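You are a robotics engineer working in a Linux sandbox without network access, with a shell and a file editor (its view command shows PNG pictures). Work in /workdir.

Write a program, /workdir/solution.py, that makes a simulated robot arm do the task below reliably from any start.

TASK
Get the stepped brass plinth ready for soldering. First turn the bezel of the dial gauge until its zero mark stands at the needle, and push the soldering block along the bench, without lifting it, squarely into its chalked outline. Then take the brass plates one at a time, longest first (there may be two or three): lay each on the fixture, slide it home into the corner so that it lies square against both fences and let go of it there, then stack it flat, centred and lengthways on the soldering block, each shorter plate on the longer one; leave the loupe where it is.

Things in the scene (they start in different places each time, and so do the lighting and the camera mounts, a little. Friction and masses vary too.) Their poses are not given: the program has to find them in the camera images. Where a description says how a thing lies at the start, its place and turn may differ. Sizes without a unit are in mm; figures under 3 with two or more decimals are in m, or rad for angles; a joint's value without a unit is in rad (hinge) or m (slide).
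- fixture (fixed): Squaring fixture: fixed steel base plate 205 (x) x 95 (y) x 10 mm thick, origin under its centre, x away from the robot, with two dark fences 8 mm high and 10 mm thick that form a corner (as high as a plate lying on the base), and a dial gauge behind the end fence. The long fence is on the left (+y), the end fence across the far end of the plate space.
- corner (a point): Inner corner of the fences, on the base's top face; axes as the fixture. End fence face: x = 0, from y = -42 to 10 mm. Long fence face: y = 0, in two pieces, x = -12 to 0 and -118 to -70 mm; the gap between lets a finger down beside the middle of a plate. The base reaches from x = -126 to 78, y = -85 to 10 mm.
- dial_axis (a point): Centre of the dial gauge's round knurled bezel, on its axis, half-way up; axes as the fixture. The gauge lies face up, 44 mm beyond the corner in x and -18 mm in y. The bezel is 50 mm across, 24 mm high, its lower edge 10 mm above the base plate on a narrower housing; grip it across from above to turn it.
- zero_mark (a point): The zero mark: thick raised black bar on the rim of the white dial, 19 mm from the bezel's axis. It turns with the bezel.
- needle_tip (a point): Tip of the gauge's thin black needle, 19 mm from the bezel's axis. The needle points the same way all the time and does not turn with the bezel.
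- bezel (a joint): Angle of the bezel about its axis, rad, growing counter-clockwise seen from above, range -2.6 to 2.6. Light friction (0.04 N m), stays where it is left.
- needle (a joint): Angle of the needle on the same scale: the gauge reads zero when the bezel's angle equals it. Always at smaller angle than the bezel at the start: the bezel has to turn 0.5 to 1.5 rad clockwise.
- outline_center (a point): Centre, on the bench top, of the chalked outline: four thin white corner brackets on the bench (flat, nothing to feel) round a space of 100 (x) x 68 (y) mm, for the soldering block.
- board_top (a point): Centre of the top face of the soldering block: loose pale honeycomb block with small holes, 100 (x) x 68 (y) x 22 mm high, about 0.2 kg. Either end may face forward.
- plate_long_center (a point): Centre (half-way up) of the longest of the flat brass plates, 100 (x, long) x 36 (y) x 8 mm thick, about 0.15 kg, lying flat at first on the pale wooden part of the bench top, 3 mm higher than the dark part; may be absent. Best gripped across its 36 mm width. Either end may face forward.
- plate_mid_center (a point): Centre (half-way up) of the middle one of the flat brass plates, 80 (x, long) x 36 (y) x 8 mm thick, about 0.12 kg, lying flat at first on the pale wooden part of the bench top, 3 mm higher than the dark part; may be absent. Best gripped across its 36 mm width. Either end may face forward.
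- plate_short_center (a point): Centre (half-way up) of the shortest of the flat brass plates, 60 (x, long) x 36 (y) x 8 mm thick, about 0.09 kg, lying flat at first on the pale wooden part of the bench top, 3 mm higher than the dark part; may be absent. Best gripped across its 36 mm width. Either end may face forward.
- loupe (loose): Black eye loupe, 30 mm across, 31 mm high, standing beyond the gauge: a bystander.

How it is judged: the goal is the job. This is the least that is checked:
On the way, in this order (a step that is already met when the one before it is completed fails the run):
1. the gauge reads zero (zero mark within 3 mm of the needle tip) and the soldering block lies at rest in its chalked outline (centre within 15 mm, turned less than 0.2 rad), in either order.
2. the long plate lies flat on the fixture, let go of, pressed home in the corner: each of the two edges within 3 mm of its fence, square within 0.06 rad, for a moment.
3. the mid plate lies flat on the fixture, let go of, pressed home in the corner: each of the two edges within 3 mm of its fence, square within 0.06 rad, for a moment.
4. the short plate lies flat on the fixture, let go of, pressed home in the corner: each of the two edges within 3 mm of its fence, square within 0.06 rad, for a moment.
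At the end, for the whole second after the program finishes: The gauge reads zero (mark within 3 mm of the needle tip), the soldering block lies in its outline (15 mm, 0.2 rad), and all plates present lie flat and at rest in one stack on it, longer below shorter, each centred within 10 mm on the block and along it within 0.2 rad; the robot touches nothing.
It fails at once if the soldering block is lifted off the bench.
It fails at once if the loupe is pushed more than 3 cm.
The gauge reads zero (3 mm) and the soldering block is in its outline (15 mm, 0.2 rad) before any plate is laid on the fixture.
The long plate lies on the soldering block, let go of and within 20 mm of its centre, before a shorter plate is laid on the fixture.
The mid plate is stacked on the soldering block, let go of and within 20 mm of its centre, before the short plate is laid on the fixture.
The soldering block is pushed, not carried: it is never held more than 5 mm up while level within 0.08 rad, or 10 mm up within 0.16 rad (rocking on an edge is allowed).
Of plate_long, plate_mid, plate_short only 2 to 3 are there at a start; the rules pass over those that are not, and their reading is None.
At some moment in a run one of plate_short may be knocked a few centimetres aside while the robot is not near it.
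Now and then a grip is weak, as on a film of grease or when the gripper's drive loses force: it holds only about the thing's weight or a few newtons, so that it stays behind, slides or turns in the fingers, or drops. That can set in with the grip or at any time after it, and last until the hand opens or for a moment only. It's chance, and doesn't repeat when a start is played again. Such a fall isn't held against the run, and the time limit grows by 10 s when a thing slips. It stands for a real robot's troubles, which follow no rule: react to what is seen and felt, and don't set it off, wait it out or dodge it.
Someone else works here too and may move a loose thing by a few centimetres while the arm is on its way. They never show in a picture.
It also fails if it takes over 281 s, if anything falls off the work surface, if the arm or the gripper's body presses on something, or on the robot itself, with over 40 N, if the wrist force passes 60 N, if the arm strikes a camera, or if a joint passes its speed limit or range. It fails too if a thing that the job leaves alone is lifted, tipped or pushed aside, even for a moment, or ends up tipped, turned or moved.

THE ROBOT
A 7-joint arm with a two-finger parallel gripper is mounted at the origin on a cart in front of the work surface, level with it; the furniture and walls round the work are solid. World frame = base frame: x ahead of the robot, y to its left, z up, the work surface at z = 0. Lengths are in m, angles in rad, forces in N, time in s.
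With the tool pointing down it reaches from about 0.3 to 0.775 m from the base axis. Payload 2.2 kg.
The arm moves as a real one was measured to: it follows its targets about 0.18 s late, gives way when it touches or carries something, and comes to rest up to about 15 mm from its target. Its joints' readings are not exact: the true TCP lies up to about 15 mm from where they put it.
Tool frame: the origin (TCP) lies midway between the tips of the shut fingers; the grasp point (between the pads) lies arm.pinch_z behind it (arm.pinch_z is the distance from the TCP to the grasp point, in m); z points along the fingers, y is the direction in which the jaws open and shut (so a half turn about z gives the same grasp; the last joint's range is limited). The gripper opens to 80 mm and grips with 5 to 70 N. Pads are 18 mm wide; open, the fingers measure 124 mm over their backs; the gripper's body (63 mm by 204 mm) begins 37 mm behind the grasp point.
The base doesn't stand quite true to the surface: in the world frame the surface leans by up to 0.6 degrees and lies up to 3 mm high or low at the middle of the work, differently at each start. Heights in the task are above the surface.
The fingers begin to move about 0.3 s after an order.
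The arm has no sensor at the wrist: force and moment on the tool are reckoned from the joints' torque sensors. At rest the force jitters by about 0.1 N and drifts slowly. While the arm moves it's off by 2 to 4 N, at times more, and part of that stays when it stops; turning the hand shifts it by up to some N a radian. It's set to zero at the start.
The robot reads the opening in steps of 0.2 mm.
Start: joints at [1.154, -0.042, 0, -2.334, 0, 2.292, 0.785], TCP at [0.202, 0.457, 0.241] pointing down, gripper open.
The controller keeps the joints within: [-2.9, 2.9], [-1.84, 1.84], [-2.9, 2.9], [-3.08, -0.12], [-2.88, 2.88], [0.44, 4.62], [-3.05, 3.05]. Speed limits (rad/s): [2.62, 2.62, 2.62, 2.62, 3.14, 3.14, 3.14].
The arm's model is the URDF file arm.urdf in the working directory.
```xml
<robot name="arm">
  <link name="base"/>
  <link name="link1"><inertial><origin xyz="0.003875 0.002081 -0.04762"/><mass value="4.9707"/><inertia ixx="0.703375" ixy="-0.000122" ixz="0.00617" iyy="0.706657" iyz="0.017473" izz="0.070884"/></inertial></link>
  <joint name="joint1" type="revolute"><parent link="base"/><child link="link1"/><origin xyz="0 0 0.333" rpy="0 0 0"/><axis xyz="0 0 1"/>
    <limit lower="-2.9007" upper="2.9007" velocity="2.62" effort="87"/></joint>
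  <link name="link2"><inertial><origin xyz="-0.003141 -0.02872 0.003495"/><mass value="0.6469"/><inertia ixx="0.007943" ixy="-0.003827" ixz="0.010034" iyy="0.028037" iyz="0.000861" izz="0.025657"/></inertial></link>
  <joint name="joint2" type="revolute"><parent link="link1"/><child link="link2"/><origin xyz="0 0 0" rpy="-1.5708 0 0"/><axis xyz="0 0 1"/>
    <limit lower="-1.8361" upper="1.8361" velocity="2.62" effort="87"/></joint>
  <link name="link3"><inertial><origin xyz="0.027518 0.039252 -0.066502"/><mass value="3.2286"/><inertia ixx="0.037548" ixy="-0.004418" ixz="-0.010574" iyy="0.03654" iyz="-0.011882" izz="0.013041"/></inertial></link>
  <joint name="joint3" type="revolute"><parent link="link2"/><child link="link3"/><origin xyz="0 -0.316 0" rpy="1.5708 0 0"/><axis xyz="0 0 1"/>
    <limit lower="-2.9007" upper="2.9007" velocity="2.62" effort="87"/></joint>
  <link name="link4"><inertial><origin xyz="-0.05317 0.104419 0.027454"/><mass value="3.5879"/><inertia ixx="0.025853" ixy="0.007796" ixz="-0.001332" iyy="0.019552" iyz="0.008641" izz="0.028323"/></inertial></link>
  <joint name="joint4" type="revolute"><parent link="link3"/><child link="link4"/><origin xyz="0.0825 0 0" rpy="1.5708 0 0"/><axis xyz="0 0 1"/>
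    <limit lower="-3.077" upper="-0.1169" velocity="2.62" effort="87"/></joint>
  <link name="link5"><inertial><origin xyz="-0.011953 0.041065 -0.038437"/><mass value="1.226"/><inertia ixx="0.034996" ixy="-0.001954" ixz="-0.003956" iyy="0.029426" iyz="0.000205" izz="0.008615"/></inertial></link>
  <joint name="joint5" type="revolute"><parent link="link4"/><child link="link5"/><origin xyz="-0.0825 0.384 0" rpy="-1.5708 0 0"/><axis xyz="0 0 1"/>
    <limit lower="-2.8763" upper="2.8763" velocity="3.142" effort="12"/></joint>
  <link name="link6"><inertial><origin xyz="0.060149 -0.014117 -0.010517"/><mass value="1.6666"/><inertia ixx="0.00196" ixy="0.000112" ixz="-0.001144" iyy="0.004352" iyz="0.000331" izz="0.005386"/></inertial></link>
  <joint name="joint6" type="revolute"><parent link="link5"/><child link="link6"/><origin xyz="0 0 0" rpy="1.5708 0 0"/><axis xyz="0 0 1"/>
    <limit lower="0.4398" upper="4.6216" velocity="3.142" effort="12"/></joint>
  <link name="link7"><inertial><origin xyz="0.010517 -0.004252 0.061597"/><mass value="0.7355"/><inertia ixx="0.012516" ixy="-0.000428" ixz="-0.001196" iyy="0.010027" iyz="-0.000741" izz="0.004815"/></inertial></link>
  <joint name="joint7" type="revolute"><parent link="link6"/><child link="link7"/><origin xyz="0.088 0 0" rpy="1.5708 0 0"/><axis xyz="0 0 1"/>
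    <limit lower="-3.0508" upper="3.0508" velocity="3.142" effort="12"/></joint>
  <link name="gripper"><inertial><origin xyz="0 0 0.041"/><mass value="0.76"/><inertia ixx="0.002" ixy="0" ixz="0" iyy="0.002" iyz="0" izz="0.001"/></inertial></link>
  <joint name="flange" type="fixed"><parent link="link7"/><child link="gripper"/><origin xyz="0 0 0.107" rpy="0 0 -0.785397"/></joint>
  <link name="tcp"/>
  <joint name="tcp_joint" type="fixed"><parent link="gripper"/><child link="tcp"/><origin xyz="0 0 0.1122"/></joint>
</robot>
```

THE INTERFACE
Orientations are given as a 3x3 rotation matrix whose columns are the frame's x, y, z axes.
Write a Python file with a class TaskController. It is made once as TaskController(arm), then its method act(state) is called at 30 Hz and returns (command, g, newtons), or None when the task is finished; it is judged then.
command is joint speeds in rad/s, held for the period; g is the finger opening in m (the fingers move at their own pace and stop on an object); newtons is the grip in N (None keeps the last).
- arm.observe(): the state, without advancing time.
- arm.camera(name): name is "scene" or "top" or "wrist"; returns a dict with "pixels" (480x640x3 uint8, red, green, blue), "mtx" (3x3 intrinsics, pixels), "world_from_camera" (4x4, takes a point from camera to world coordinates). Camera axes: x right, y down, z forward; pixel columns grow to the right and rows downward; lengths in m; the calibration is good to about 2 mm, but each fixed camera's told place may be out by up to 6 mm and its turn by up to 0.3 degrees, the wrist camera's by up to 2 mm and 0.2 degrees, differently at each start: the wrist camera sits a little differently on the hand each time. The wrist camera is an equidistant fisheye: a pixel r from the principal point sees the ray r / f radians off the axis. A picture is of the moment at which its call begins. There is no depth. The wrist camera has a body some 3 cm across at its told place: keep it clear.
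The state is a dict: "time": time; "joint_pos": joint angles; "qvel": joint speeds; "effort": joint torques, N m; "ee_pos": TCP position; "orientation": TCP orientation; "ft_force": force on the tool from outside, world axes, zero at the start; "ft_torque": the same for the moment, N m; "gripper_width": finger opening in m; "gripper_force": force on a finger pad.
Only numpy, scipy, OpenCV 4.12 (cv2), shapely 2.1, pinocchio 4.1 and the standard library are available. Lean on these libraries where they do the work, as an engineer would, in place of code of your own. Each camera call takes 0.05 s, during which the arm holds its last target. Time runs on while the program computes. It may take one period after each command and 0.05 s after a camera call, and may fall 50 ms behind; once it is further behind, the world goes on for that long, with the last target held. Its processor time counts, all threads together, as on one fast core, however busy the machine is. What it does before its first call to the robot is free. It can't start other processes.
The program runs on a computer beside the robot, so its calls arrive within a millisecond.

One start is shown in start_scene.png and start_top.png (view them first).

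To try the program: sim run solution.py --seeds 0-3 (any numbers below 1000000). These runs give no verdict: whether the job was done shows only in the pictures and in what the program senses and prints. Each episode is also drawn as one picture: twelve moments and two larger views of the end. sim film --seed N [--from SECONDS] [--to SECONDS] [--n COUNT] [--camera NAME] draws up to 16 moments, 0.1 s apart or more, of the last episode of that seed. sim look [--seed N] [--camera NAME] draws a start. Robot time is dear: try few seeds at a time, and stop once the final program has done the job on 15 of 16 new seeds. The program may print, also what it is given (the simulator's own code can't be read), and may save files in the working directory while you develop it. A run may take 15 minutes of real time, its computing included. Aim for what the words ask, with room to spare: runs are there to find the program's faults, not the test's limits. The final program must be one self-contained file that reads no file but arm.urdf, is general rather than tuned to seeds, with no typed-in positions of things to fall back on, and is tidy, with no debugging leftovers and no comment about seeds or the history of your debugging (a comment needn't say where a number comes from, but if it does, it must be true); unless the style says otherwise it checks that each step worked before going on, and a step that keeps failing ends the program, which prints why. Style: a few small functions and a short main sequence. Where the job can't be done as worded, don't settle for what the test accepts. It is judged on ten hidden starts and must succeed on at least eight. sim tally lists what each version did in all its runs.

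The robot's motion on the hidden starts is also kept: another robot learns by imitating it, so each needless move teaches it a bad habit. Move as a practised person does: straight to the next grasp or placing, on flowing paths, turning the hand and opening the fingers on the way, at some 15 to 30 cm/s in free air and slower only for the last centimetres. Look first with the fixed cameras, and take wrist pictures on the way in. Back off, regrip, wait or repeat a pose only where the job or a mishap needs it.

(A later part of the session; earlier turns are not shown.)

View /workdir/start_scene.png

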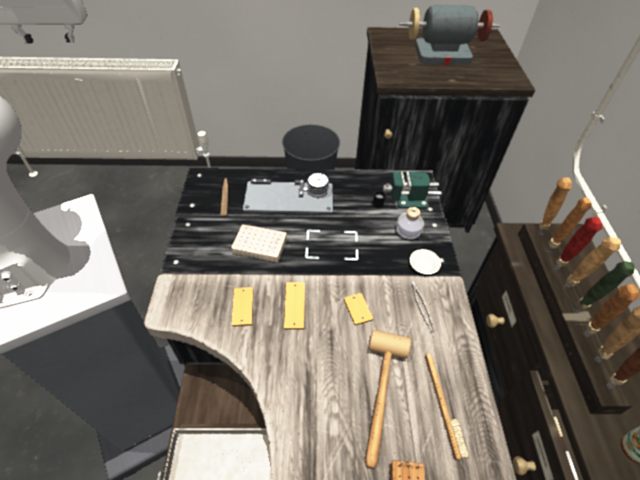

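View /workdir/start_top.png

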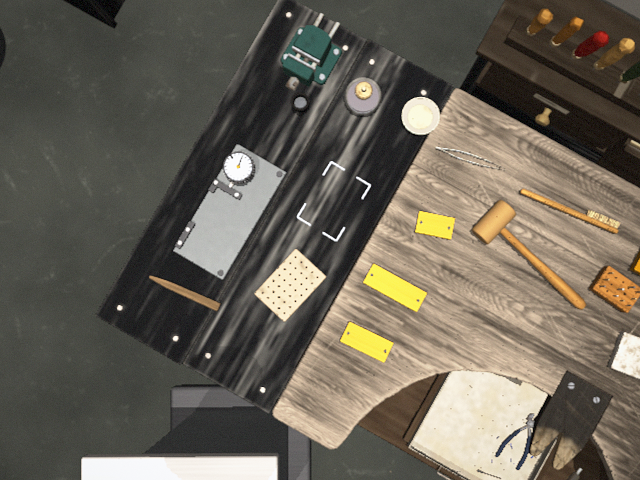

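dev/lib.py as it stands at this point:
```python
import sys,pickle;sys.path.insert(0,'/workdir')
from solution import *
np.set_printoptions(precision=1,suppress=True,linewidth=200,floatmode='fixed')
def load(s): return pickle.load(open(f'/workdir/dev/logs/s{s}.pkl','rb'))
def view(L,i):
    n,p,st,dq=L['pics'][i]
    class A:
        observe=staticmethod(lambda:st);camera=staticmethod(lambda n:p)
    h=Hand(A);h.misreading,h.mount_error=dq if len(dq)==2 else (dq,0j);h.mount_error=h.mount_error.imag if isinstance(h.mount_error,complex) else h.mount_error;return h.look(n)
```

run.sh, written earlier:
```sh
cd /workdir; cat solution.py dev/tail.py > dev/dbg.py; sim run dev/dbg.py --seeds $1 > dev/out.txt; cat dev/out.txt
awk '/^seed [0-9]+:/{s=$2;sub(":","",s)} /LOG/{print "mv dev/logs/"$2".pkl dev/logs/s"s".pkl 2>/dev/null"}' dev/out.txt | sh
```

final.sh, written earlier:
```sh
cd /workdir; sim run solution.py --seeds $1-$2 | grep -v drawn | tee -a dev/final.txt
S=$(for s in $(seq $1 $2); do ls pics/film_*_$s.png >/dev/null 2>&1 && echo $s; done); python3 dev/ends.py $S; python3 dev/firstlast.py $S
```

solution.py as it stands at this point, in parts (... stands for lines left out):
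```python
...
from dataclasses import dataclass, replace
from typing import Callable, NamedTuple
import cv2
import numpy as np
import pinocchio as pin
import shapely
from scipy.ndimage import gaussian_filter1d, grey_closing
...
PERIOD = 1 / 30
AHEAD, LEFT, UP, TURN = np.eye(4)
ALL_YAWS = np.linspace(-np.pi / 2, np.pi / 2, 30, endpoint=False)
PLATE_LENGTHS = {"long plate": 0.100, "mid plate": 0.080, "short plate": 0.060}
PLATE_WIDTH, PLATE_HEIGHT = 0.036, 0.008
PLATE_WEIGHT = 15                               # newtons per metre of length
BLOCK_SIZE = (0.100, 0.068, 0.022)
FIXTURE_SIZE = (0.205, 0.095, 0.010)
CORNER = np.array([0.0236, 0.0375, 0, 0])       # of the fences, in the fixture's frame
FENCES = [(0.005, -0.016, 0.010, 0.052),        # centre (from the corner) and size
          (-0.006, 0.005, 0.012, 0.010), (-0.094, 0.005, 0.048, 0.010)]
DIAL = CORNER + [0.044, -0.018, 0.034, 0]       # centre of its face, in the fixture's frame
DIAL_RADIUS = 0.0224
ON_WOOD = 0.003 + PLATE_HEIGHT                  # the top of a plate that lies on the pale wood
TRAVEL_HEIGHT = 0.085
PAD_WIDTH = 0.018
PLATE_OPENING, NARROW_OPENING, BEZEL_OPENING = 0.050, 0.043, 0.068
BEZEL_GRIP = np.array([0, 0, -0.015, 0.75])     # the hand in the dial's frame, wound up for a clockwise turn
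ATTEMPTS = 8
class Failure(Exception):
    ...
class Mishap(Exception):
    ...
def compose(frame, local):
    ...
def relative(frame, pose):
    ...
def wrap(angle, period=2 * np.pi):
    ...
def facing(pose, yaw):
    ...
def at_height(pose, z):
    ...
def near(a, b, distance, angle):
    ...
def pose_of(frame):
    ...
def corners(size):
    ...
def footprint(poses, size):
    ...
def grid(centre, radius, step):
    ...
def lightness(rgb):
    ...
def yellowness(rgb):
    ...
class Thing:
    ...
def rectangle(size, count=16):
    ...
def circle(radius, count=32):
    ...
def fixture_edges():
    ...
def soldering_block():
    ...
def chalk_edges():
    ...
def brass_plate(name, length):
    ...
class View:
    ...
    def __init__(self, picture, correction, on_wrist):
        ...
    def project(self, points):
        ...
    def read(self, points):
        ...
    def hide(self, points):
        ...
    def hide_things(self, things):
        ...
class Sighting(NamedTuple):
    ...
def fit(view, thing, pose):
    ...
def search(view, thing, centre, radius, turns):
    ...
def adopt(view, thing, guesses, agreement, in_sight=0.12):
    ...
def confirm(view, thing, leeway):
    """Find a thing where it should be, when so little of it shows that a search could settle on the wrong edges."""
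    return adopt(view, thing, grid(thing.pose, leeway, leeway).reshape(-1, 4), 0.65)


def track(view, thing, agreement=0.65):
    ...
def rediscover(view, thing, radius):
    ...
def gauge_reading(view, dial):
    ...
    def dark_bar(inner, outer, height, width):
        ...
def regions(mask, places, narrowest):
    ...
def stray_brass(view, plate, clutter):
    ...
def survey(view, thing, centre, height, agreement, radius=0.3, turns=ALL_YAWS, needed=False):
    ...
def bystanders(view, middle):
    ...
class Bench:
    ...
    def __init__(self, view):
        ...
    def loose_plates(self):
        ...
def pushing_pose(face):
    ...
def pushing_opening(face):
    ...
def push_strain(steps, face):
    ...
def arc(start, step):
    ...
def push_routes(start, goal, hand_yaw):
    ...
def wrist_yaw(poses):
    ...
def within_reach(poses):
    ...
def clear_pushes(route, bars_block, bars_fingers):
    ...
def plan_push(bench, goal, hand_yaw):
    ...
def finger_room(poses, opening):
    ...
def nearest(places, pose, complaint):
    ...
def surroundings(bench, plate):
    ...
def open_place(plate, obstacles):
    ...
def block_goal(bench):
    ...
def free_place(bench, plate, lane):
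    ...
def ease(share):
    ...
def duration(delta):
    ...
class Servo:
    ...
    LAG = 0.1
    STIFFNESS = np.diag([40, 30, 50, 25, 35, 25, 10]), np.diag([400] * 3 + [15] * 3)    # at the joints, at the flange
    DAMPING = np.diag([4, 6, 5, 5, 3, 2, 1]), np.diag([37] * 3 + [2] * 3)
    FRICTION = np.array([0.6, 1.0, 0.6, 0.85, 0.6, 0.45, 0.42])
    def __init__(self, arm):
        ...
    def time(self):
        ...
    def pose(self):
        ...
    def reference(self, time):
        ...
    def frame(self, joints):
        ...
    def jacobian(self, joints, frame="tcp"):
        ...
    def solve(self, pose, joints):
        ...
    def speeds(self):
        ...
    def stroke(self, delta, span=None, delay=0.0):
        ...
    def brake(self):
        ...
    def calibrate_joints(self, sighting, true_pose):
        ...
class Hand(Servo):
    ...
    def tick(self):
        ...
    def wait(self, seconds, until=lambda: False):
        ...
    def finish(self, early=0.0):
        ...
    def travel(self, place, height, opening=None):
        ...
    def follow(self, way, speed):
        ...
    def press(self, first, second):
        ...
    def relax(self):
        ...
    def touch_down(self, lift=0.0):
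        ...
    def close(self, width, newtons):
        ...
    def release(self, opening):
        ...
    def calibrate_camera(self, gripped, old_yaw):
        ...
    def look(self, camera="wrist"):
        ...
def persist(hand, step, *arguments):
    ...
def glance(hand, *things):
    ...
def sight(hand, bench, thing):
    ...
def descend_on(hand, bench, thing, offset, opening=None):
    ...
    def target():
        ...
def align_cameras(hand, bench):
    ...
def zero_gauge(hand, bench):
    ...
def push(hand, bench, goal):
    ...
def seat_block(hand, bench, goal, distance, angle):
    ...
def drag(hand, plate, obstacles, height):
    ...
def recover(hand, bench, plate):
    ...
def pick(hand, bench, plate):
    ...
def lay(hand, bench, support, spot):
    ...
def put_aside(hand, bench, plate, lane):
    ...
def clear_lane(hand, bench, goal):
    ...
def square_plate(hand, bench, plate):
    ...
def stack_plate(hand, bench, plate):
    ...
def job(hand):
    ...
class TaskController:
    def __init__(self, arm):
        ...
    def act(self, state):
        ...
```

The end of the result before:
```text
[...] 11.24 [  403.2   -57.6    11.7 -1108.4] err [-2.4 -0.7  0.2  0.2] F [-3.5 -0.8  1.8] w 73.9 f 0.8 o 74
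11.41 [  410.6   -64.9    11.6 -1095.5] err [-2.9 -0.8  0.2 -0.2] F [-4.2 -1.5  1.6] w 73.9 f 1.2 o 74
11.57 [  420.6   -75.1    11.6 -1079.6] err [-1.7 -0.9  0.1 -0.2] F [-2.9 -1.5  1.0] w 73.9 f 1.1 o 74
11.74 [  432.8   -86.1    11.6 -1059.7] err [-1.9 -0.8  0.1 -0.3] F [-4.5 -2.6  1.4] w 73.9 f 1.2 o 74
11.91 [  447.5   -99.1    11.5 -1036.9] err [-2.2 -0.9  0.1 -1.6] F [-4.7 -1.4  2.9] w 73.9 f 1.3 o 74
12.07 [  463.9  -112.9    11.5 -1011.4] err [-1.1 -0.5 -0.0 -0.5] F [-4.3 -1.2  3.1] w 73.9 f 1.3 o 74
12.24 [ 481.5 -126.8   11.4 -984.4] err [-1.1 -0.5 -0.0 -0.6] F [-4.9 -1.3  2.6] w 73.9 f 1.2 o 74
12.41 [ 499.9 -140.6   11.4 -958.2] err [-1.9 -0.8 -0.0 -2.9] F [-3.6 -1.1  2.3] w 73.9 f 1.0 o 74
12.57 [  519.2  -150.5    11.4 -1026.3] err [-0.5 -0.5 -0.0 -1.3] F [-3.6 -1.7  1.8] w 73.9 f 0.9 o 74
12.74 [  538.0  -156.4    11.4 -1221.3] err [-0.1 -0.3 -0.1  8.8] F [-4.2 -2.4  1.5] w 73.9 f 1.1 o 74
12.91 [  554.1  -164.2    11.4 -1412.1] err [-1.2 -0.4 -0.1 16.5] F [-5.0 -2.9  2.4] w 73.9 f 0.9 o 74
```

```bash
cd /workdir; sed -i 's/grid(thing.pose, leeway, leeway).reshape(-1, 4), 0.65)/grid(thing.pose, leeway, leeway).reshape(-1, 4), 0.58)/' solution.py; md5sum solution.py; rm dev/final.txt; sh dev/final.sh 401 406
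```

View /workdir/m2.png

View /workdir/m3.png

```text
a66ac3c1b6e22b38abf16e6b8386ff44  solution.py
seed 401: ran (48.13 s, 0.92 s of it while the program computed)
  peaks (forces smoothed over 0.04 s; joint_speed as a share of its limit): {'wrist_N': 12.52, 'joint_speed': 0.61}; upsets: ['solder_board was moved 19 mm at 4.0 s']
seed 402: ran (49.8 s, 0.75 s of it while the program computed)
  peaks (forces smoothed over 0.04 s; joint_speed as a share of its limit): {'wrist_N': 13.26, 'joint_speed': 0.5}; upsets: ['solder_board was moved 20 mm at 3.0 s']
seed 403: ran (49.9 s, 0.83 s of it while the program computed)
  peaks (forces smoothed over 0.04 s; joint_speed as a share of its limit): {'wrist_N': 12.55, 'joint_speed': 0.64}; upsets: ['solder_board was moved 28 mm at 3.1 s', 'plate_short knocked at 21.8 s']
seed 404: ran (49.44 s, 0.78 s of it while the program computed)
  peaks (forces smoothed over 0.04 s; joint_speed as a share of its limit): {'wrist_N': 11.63, 'joint_speed': 0.6}; upsets: ['solder_board was moved 27 mm at 3.2 s']
seed 405: ran (38.83 s, 0.73 s of it while the program computed)
  peaks (forces smoothed over 0.04 s; joint_speed as a share of its limit): {'wrist_N': 12.28, 'joint_speed': 0.63}
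  printed:
    4.4 s: cannot read the gauge
seed 406: ran (37.08 s, 0.74 s of it while the program computed)
  peaks (forces smoothed over 0.04 s; joint_speed as a share of its limit): {'wrist_N': 13.8, 'joint_speed': 0.41}
  printed:
    4.3 s: cannot read the gauge
6 run
```

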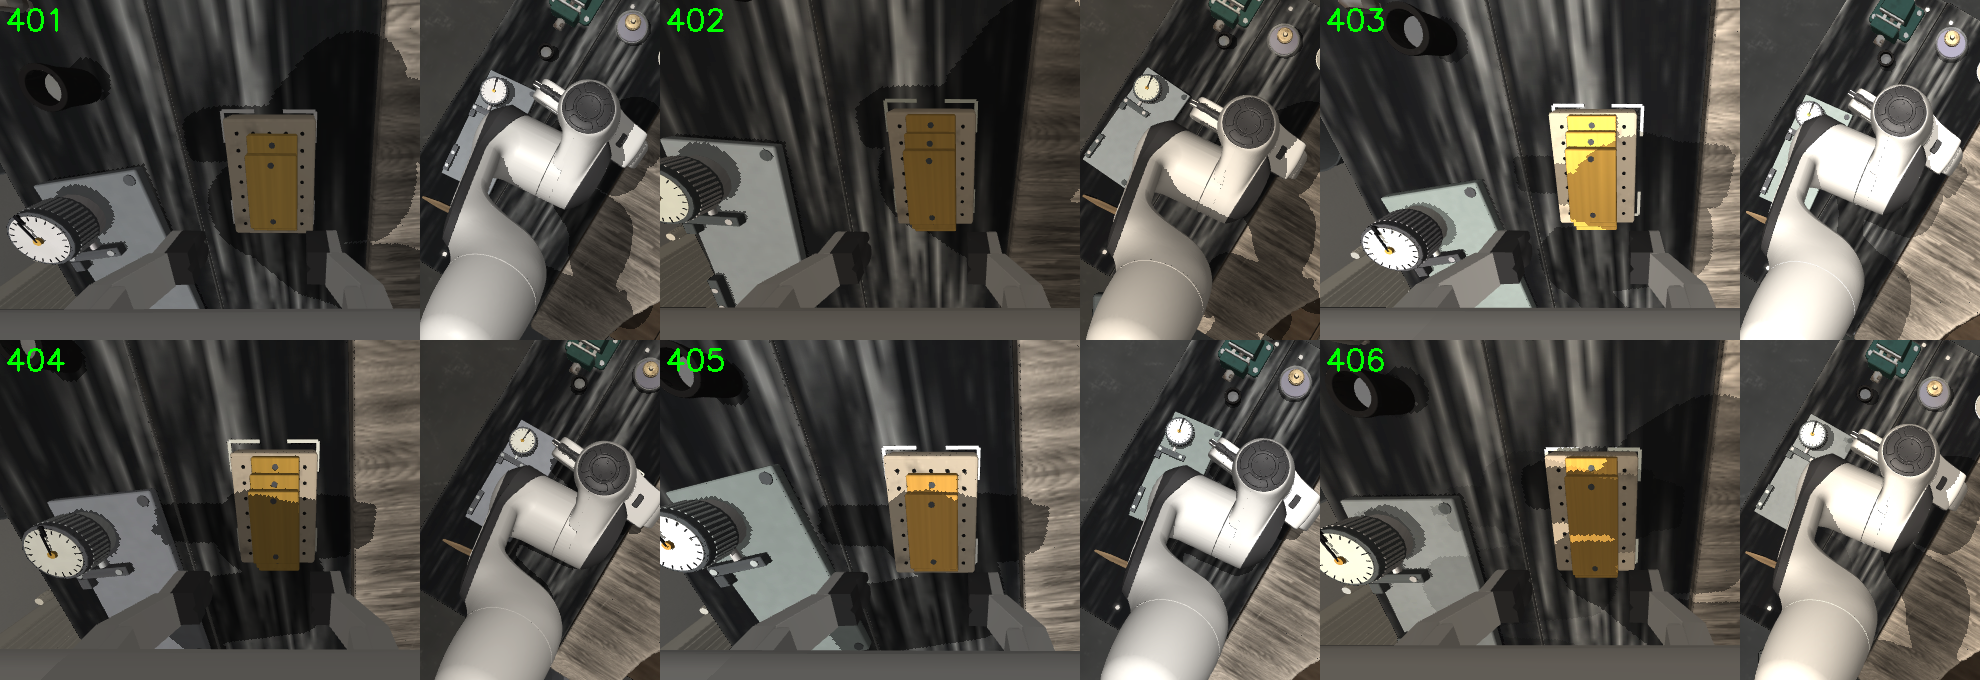

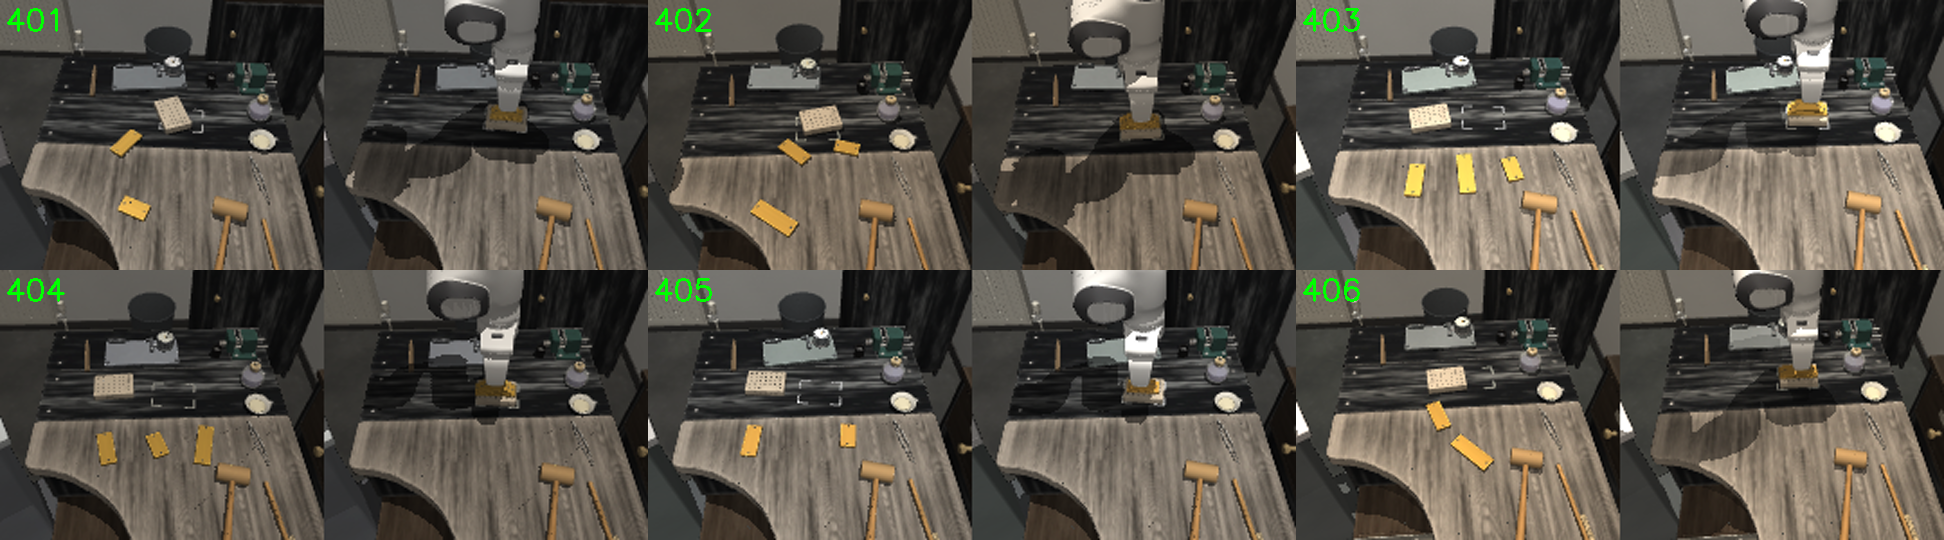

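```bash
cd /workdir; sh dev/final.sh 407 411
```

View /workdir/m2.png

View /workdir/m3.png

```text
seed 407: ran (45.12 s, 0.67 s of it while the program computed)
  peaks (forces smoothed over 0.04 s; joint_speed as a share of its limit): {'wrist_N': 11.9, 'joint_speed': 0.47}; upsets: ['plate_short knocked at 27.4 s']
seed 408: ran (1.92 s, 0.57 s of it while the program computed)
  peaks (forces smoothed over 0.04 s; joint_speed as a share of its limit): {'wrist_N': 0.03, 'joint_speed': 0.0}
  printed:
    Stopped: cannot see the outline
seed 409: ran (47.67 s, 0.67 s of it while the program computed)
  peaks (forces smoothed over 0.04 s; joint_speed as a share of its limit): {'wrist_N': 11.18, 'joint_speed': 0.44}
  printed:
    33.3 s: the short plate slipped out of the fingers
seed 410: ran (59.4 s, 0.7 s of it while the program computed)
  peaks (forces smoothed over 0.04 s; joint_speed as a share of its limit): {'wrist_N': 13.65, 'joint_speed': 0.63}; upsets: ['plate_short knocked at 38.1 s']
seed 411: ran (51.57 s, 0.83 s of it while the program computed)
  peaks (forces smoothed over 0.04 s; joint_speed as a share of its limit): {'wrist_N': 12.09, 'joint_speed': 0.42}; upsets: ['solder_board was moved 29 mm at 4.8 s', 'plate_short knocked at 37.1 s']
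  printed:
    38.7 s: the short plate is not where it was
5 run
```

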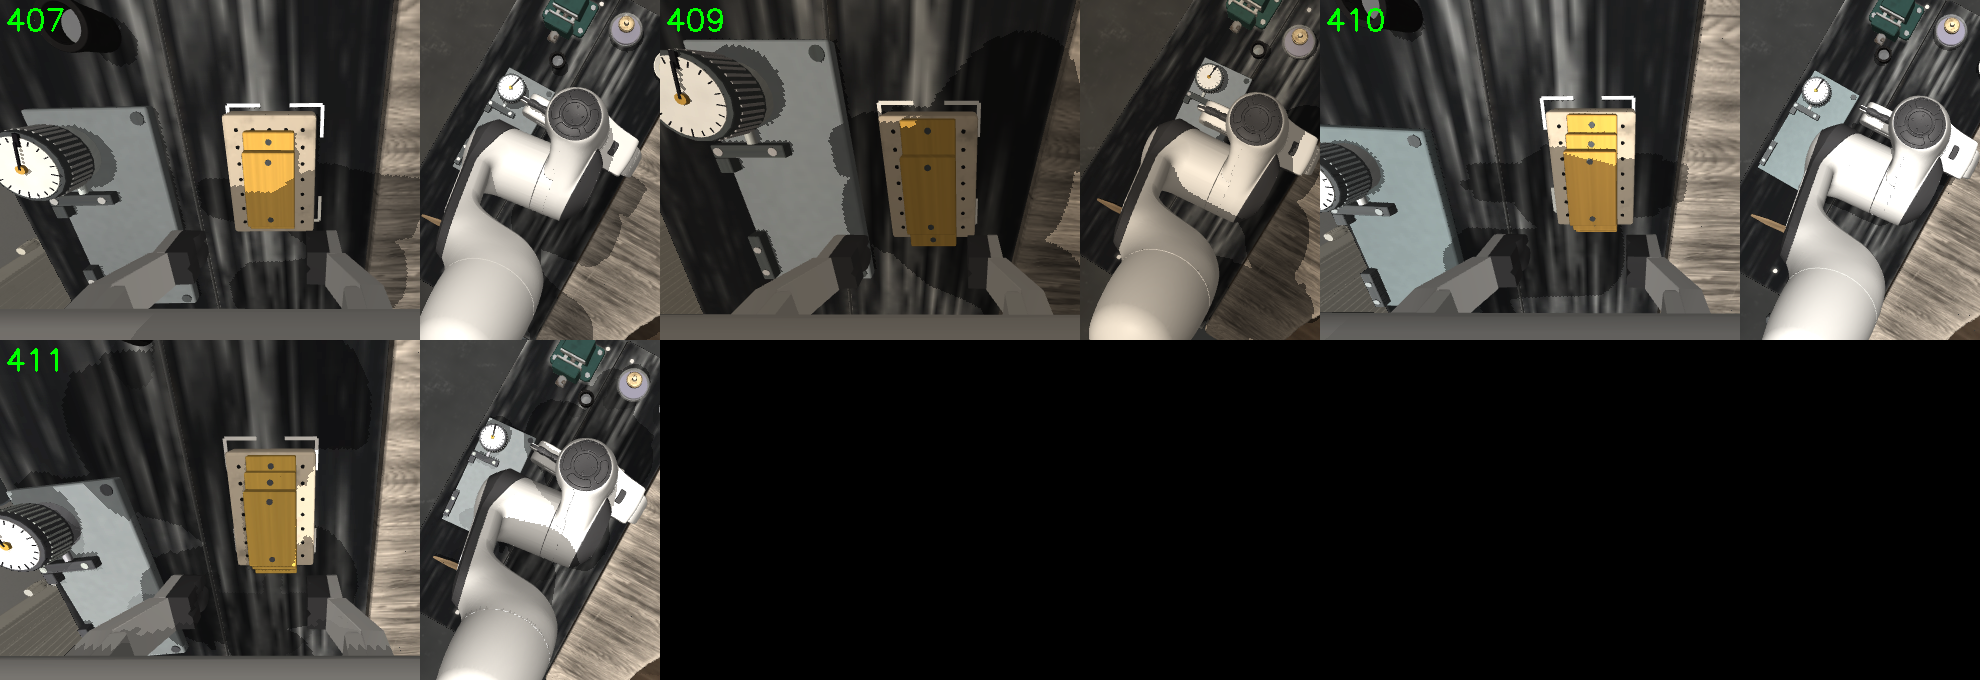

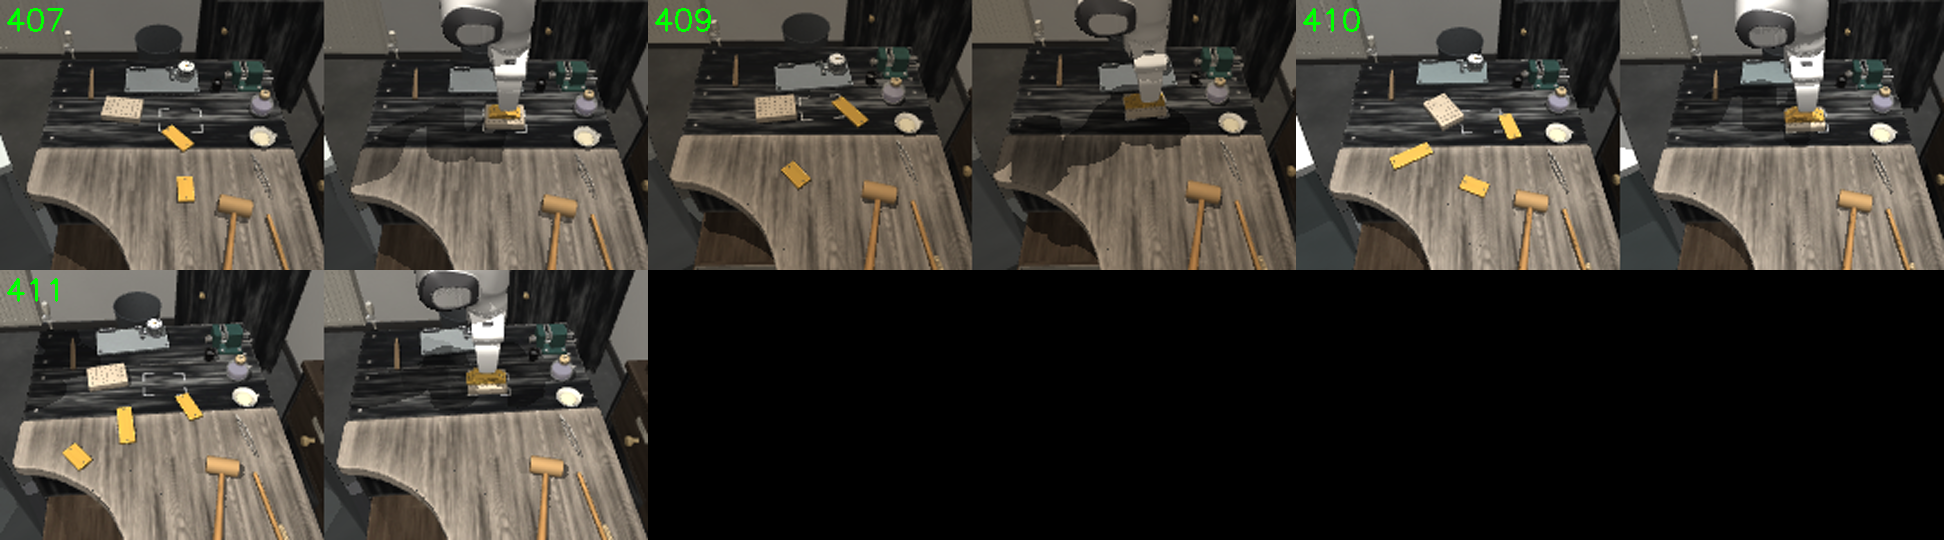

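```bash
cd /workdir; sh dev/run.sh 408; python3 dev/show.py 408 ev; python3 dev/show.py 408 p 0 1; python3 - <<'E'
import sys;sys.path.insert(0,'dev')
from lib import *
a=cv2.imread('m.png');a[:,1280:]=cv2.resize(load(408)['pics'][0][1]['pixels'][140:290,220:420,::-1],(640,480),interpolation=cv2.INTER_CUBIC);cv2.imwrite('m.png',a)
E
```

View /workdir/m.png

```text
seed 408: ran (2.01 s, 0.56 s of it while the program computed)
  peaks (forces smoothed over 0.04 s; joint_speed as a share of its limit): {'wrist_N': 0.03, 'joint_speed': 0.0}
  printed:
    Stopped: cannot see the outline
    LOG 6a543d4f
1 run
== seed 408
0.00   #0 T fixture         ok  [ 580.6 -143.3   10.0 -672.3] d None slope [0.0 0.0] 1.00 1.00 n4
0.00   #0 T soldering block ok  [ 550.0 -271.7   22.0 -573.3] d None slope [0.0 0.0] 0.94 1.00 n4
0.00   #0 T long plate      ok  [ 371.9 -213.8   11.0  377.9] d None slope [0.0 0.0] 1.00 1.00 n4
0.00   #0 T mid plate       NO  [ 504.7 -366.9   11.0  642.3] d None slope [0.0 0.0] 0.00 1.00 n4
0.00   #0 T short plate     ok  [ 496.8 -372.8   11.0  639.8] d None slope [0.0 0.0] 1.00 1.00 n4
0.00   #0 T outline         NO  [ 534.5 -262.2    0.0  973.8] d None slope [0.0 0.0] 0.35 0.77 n4
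```

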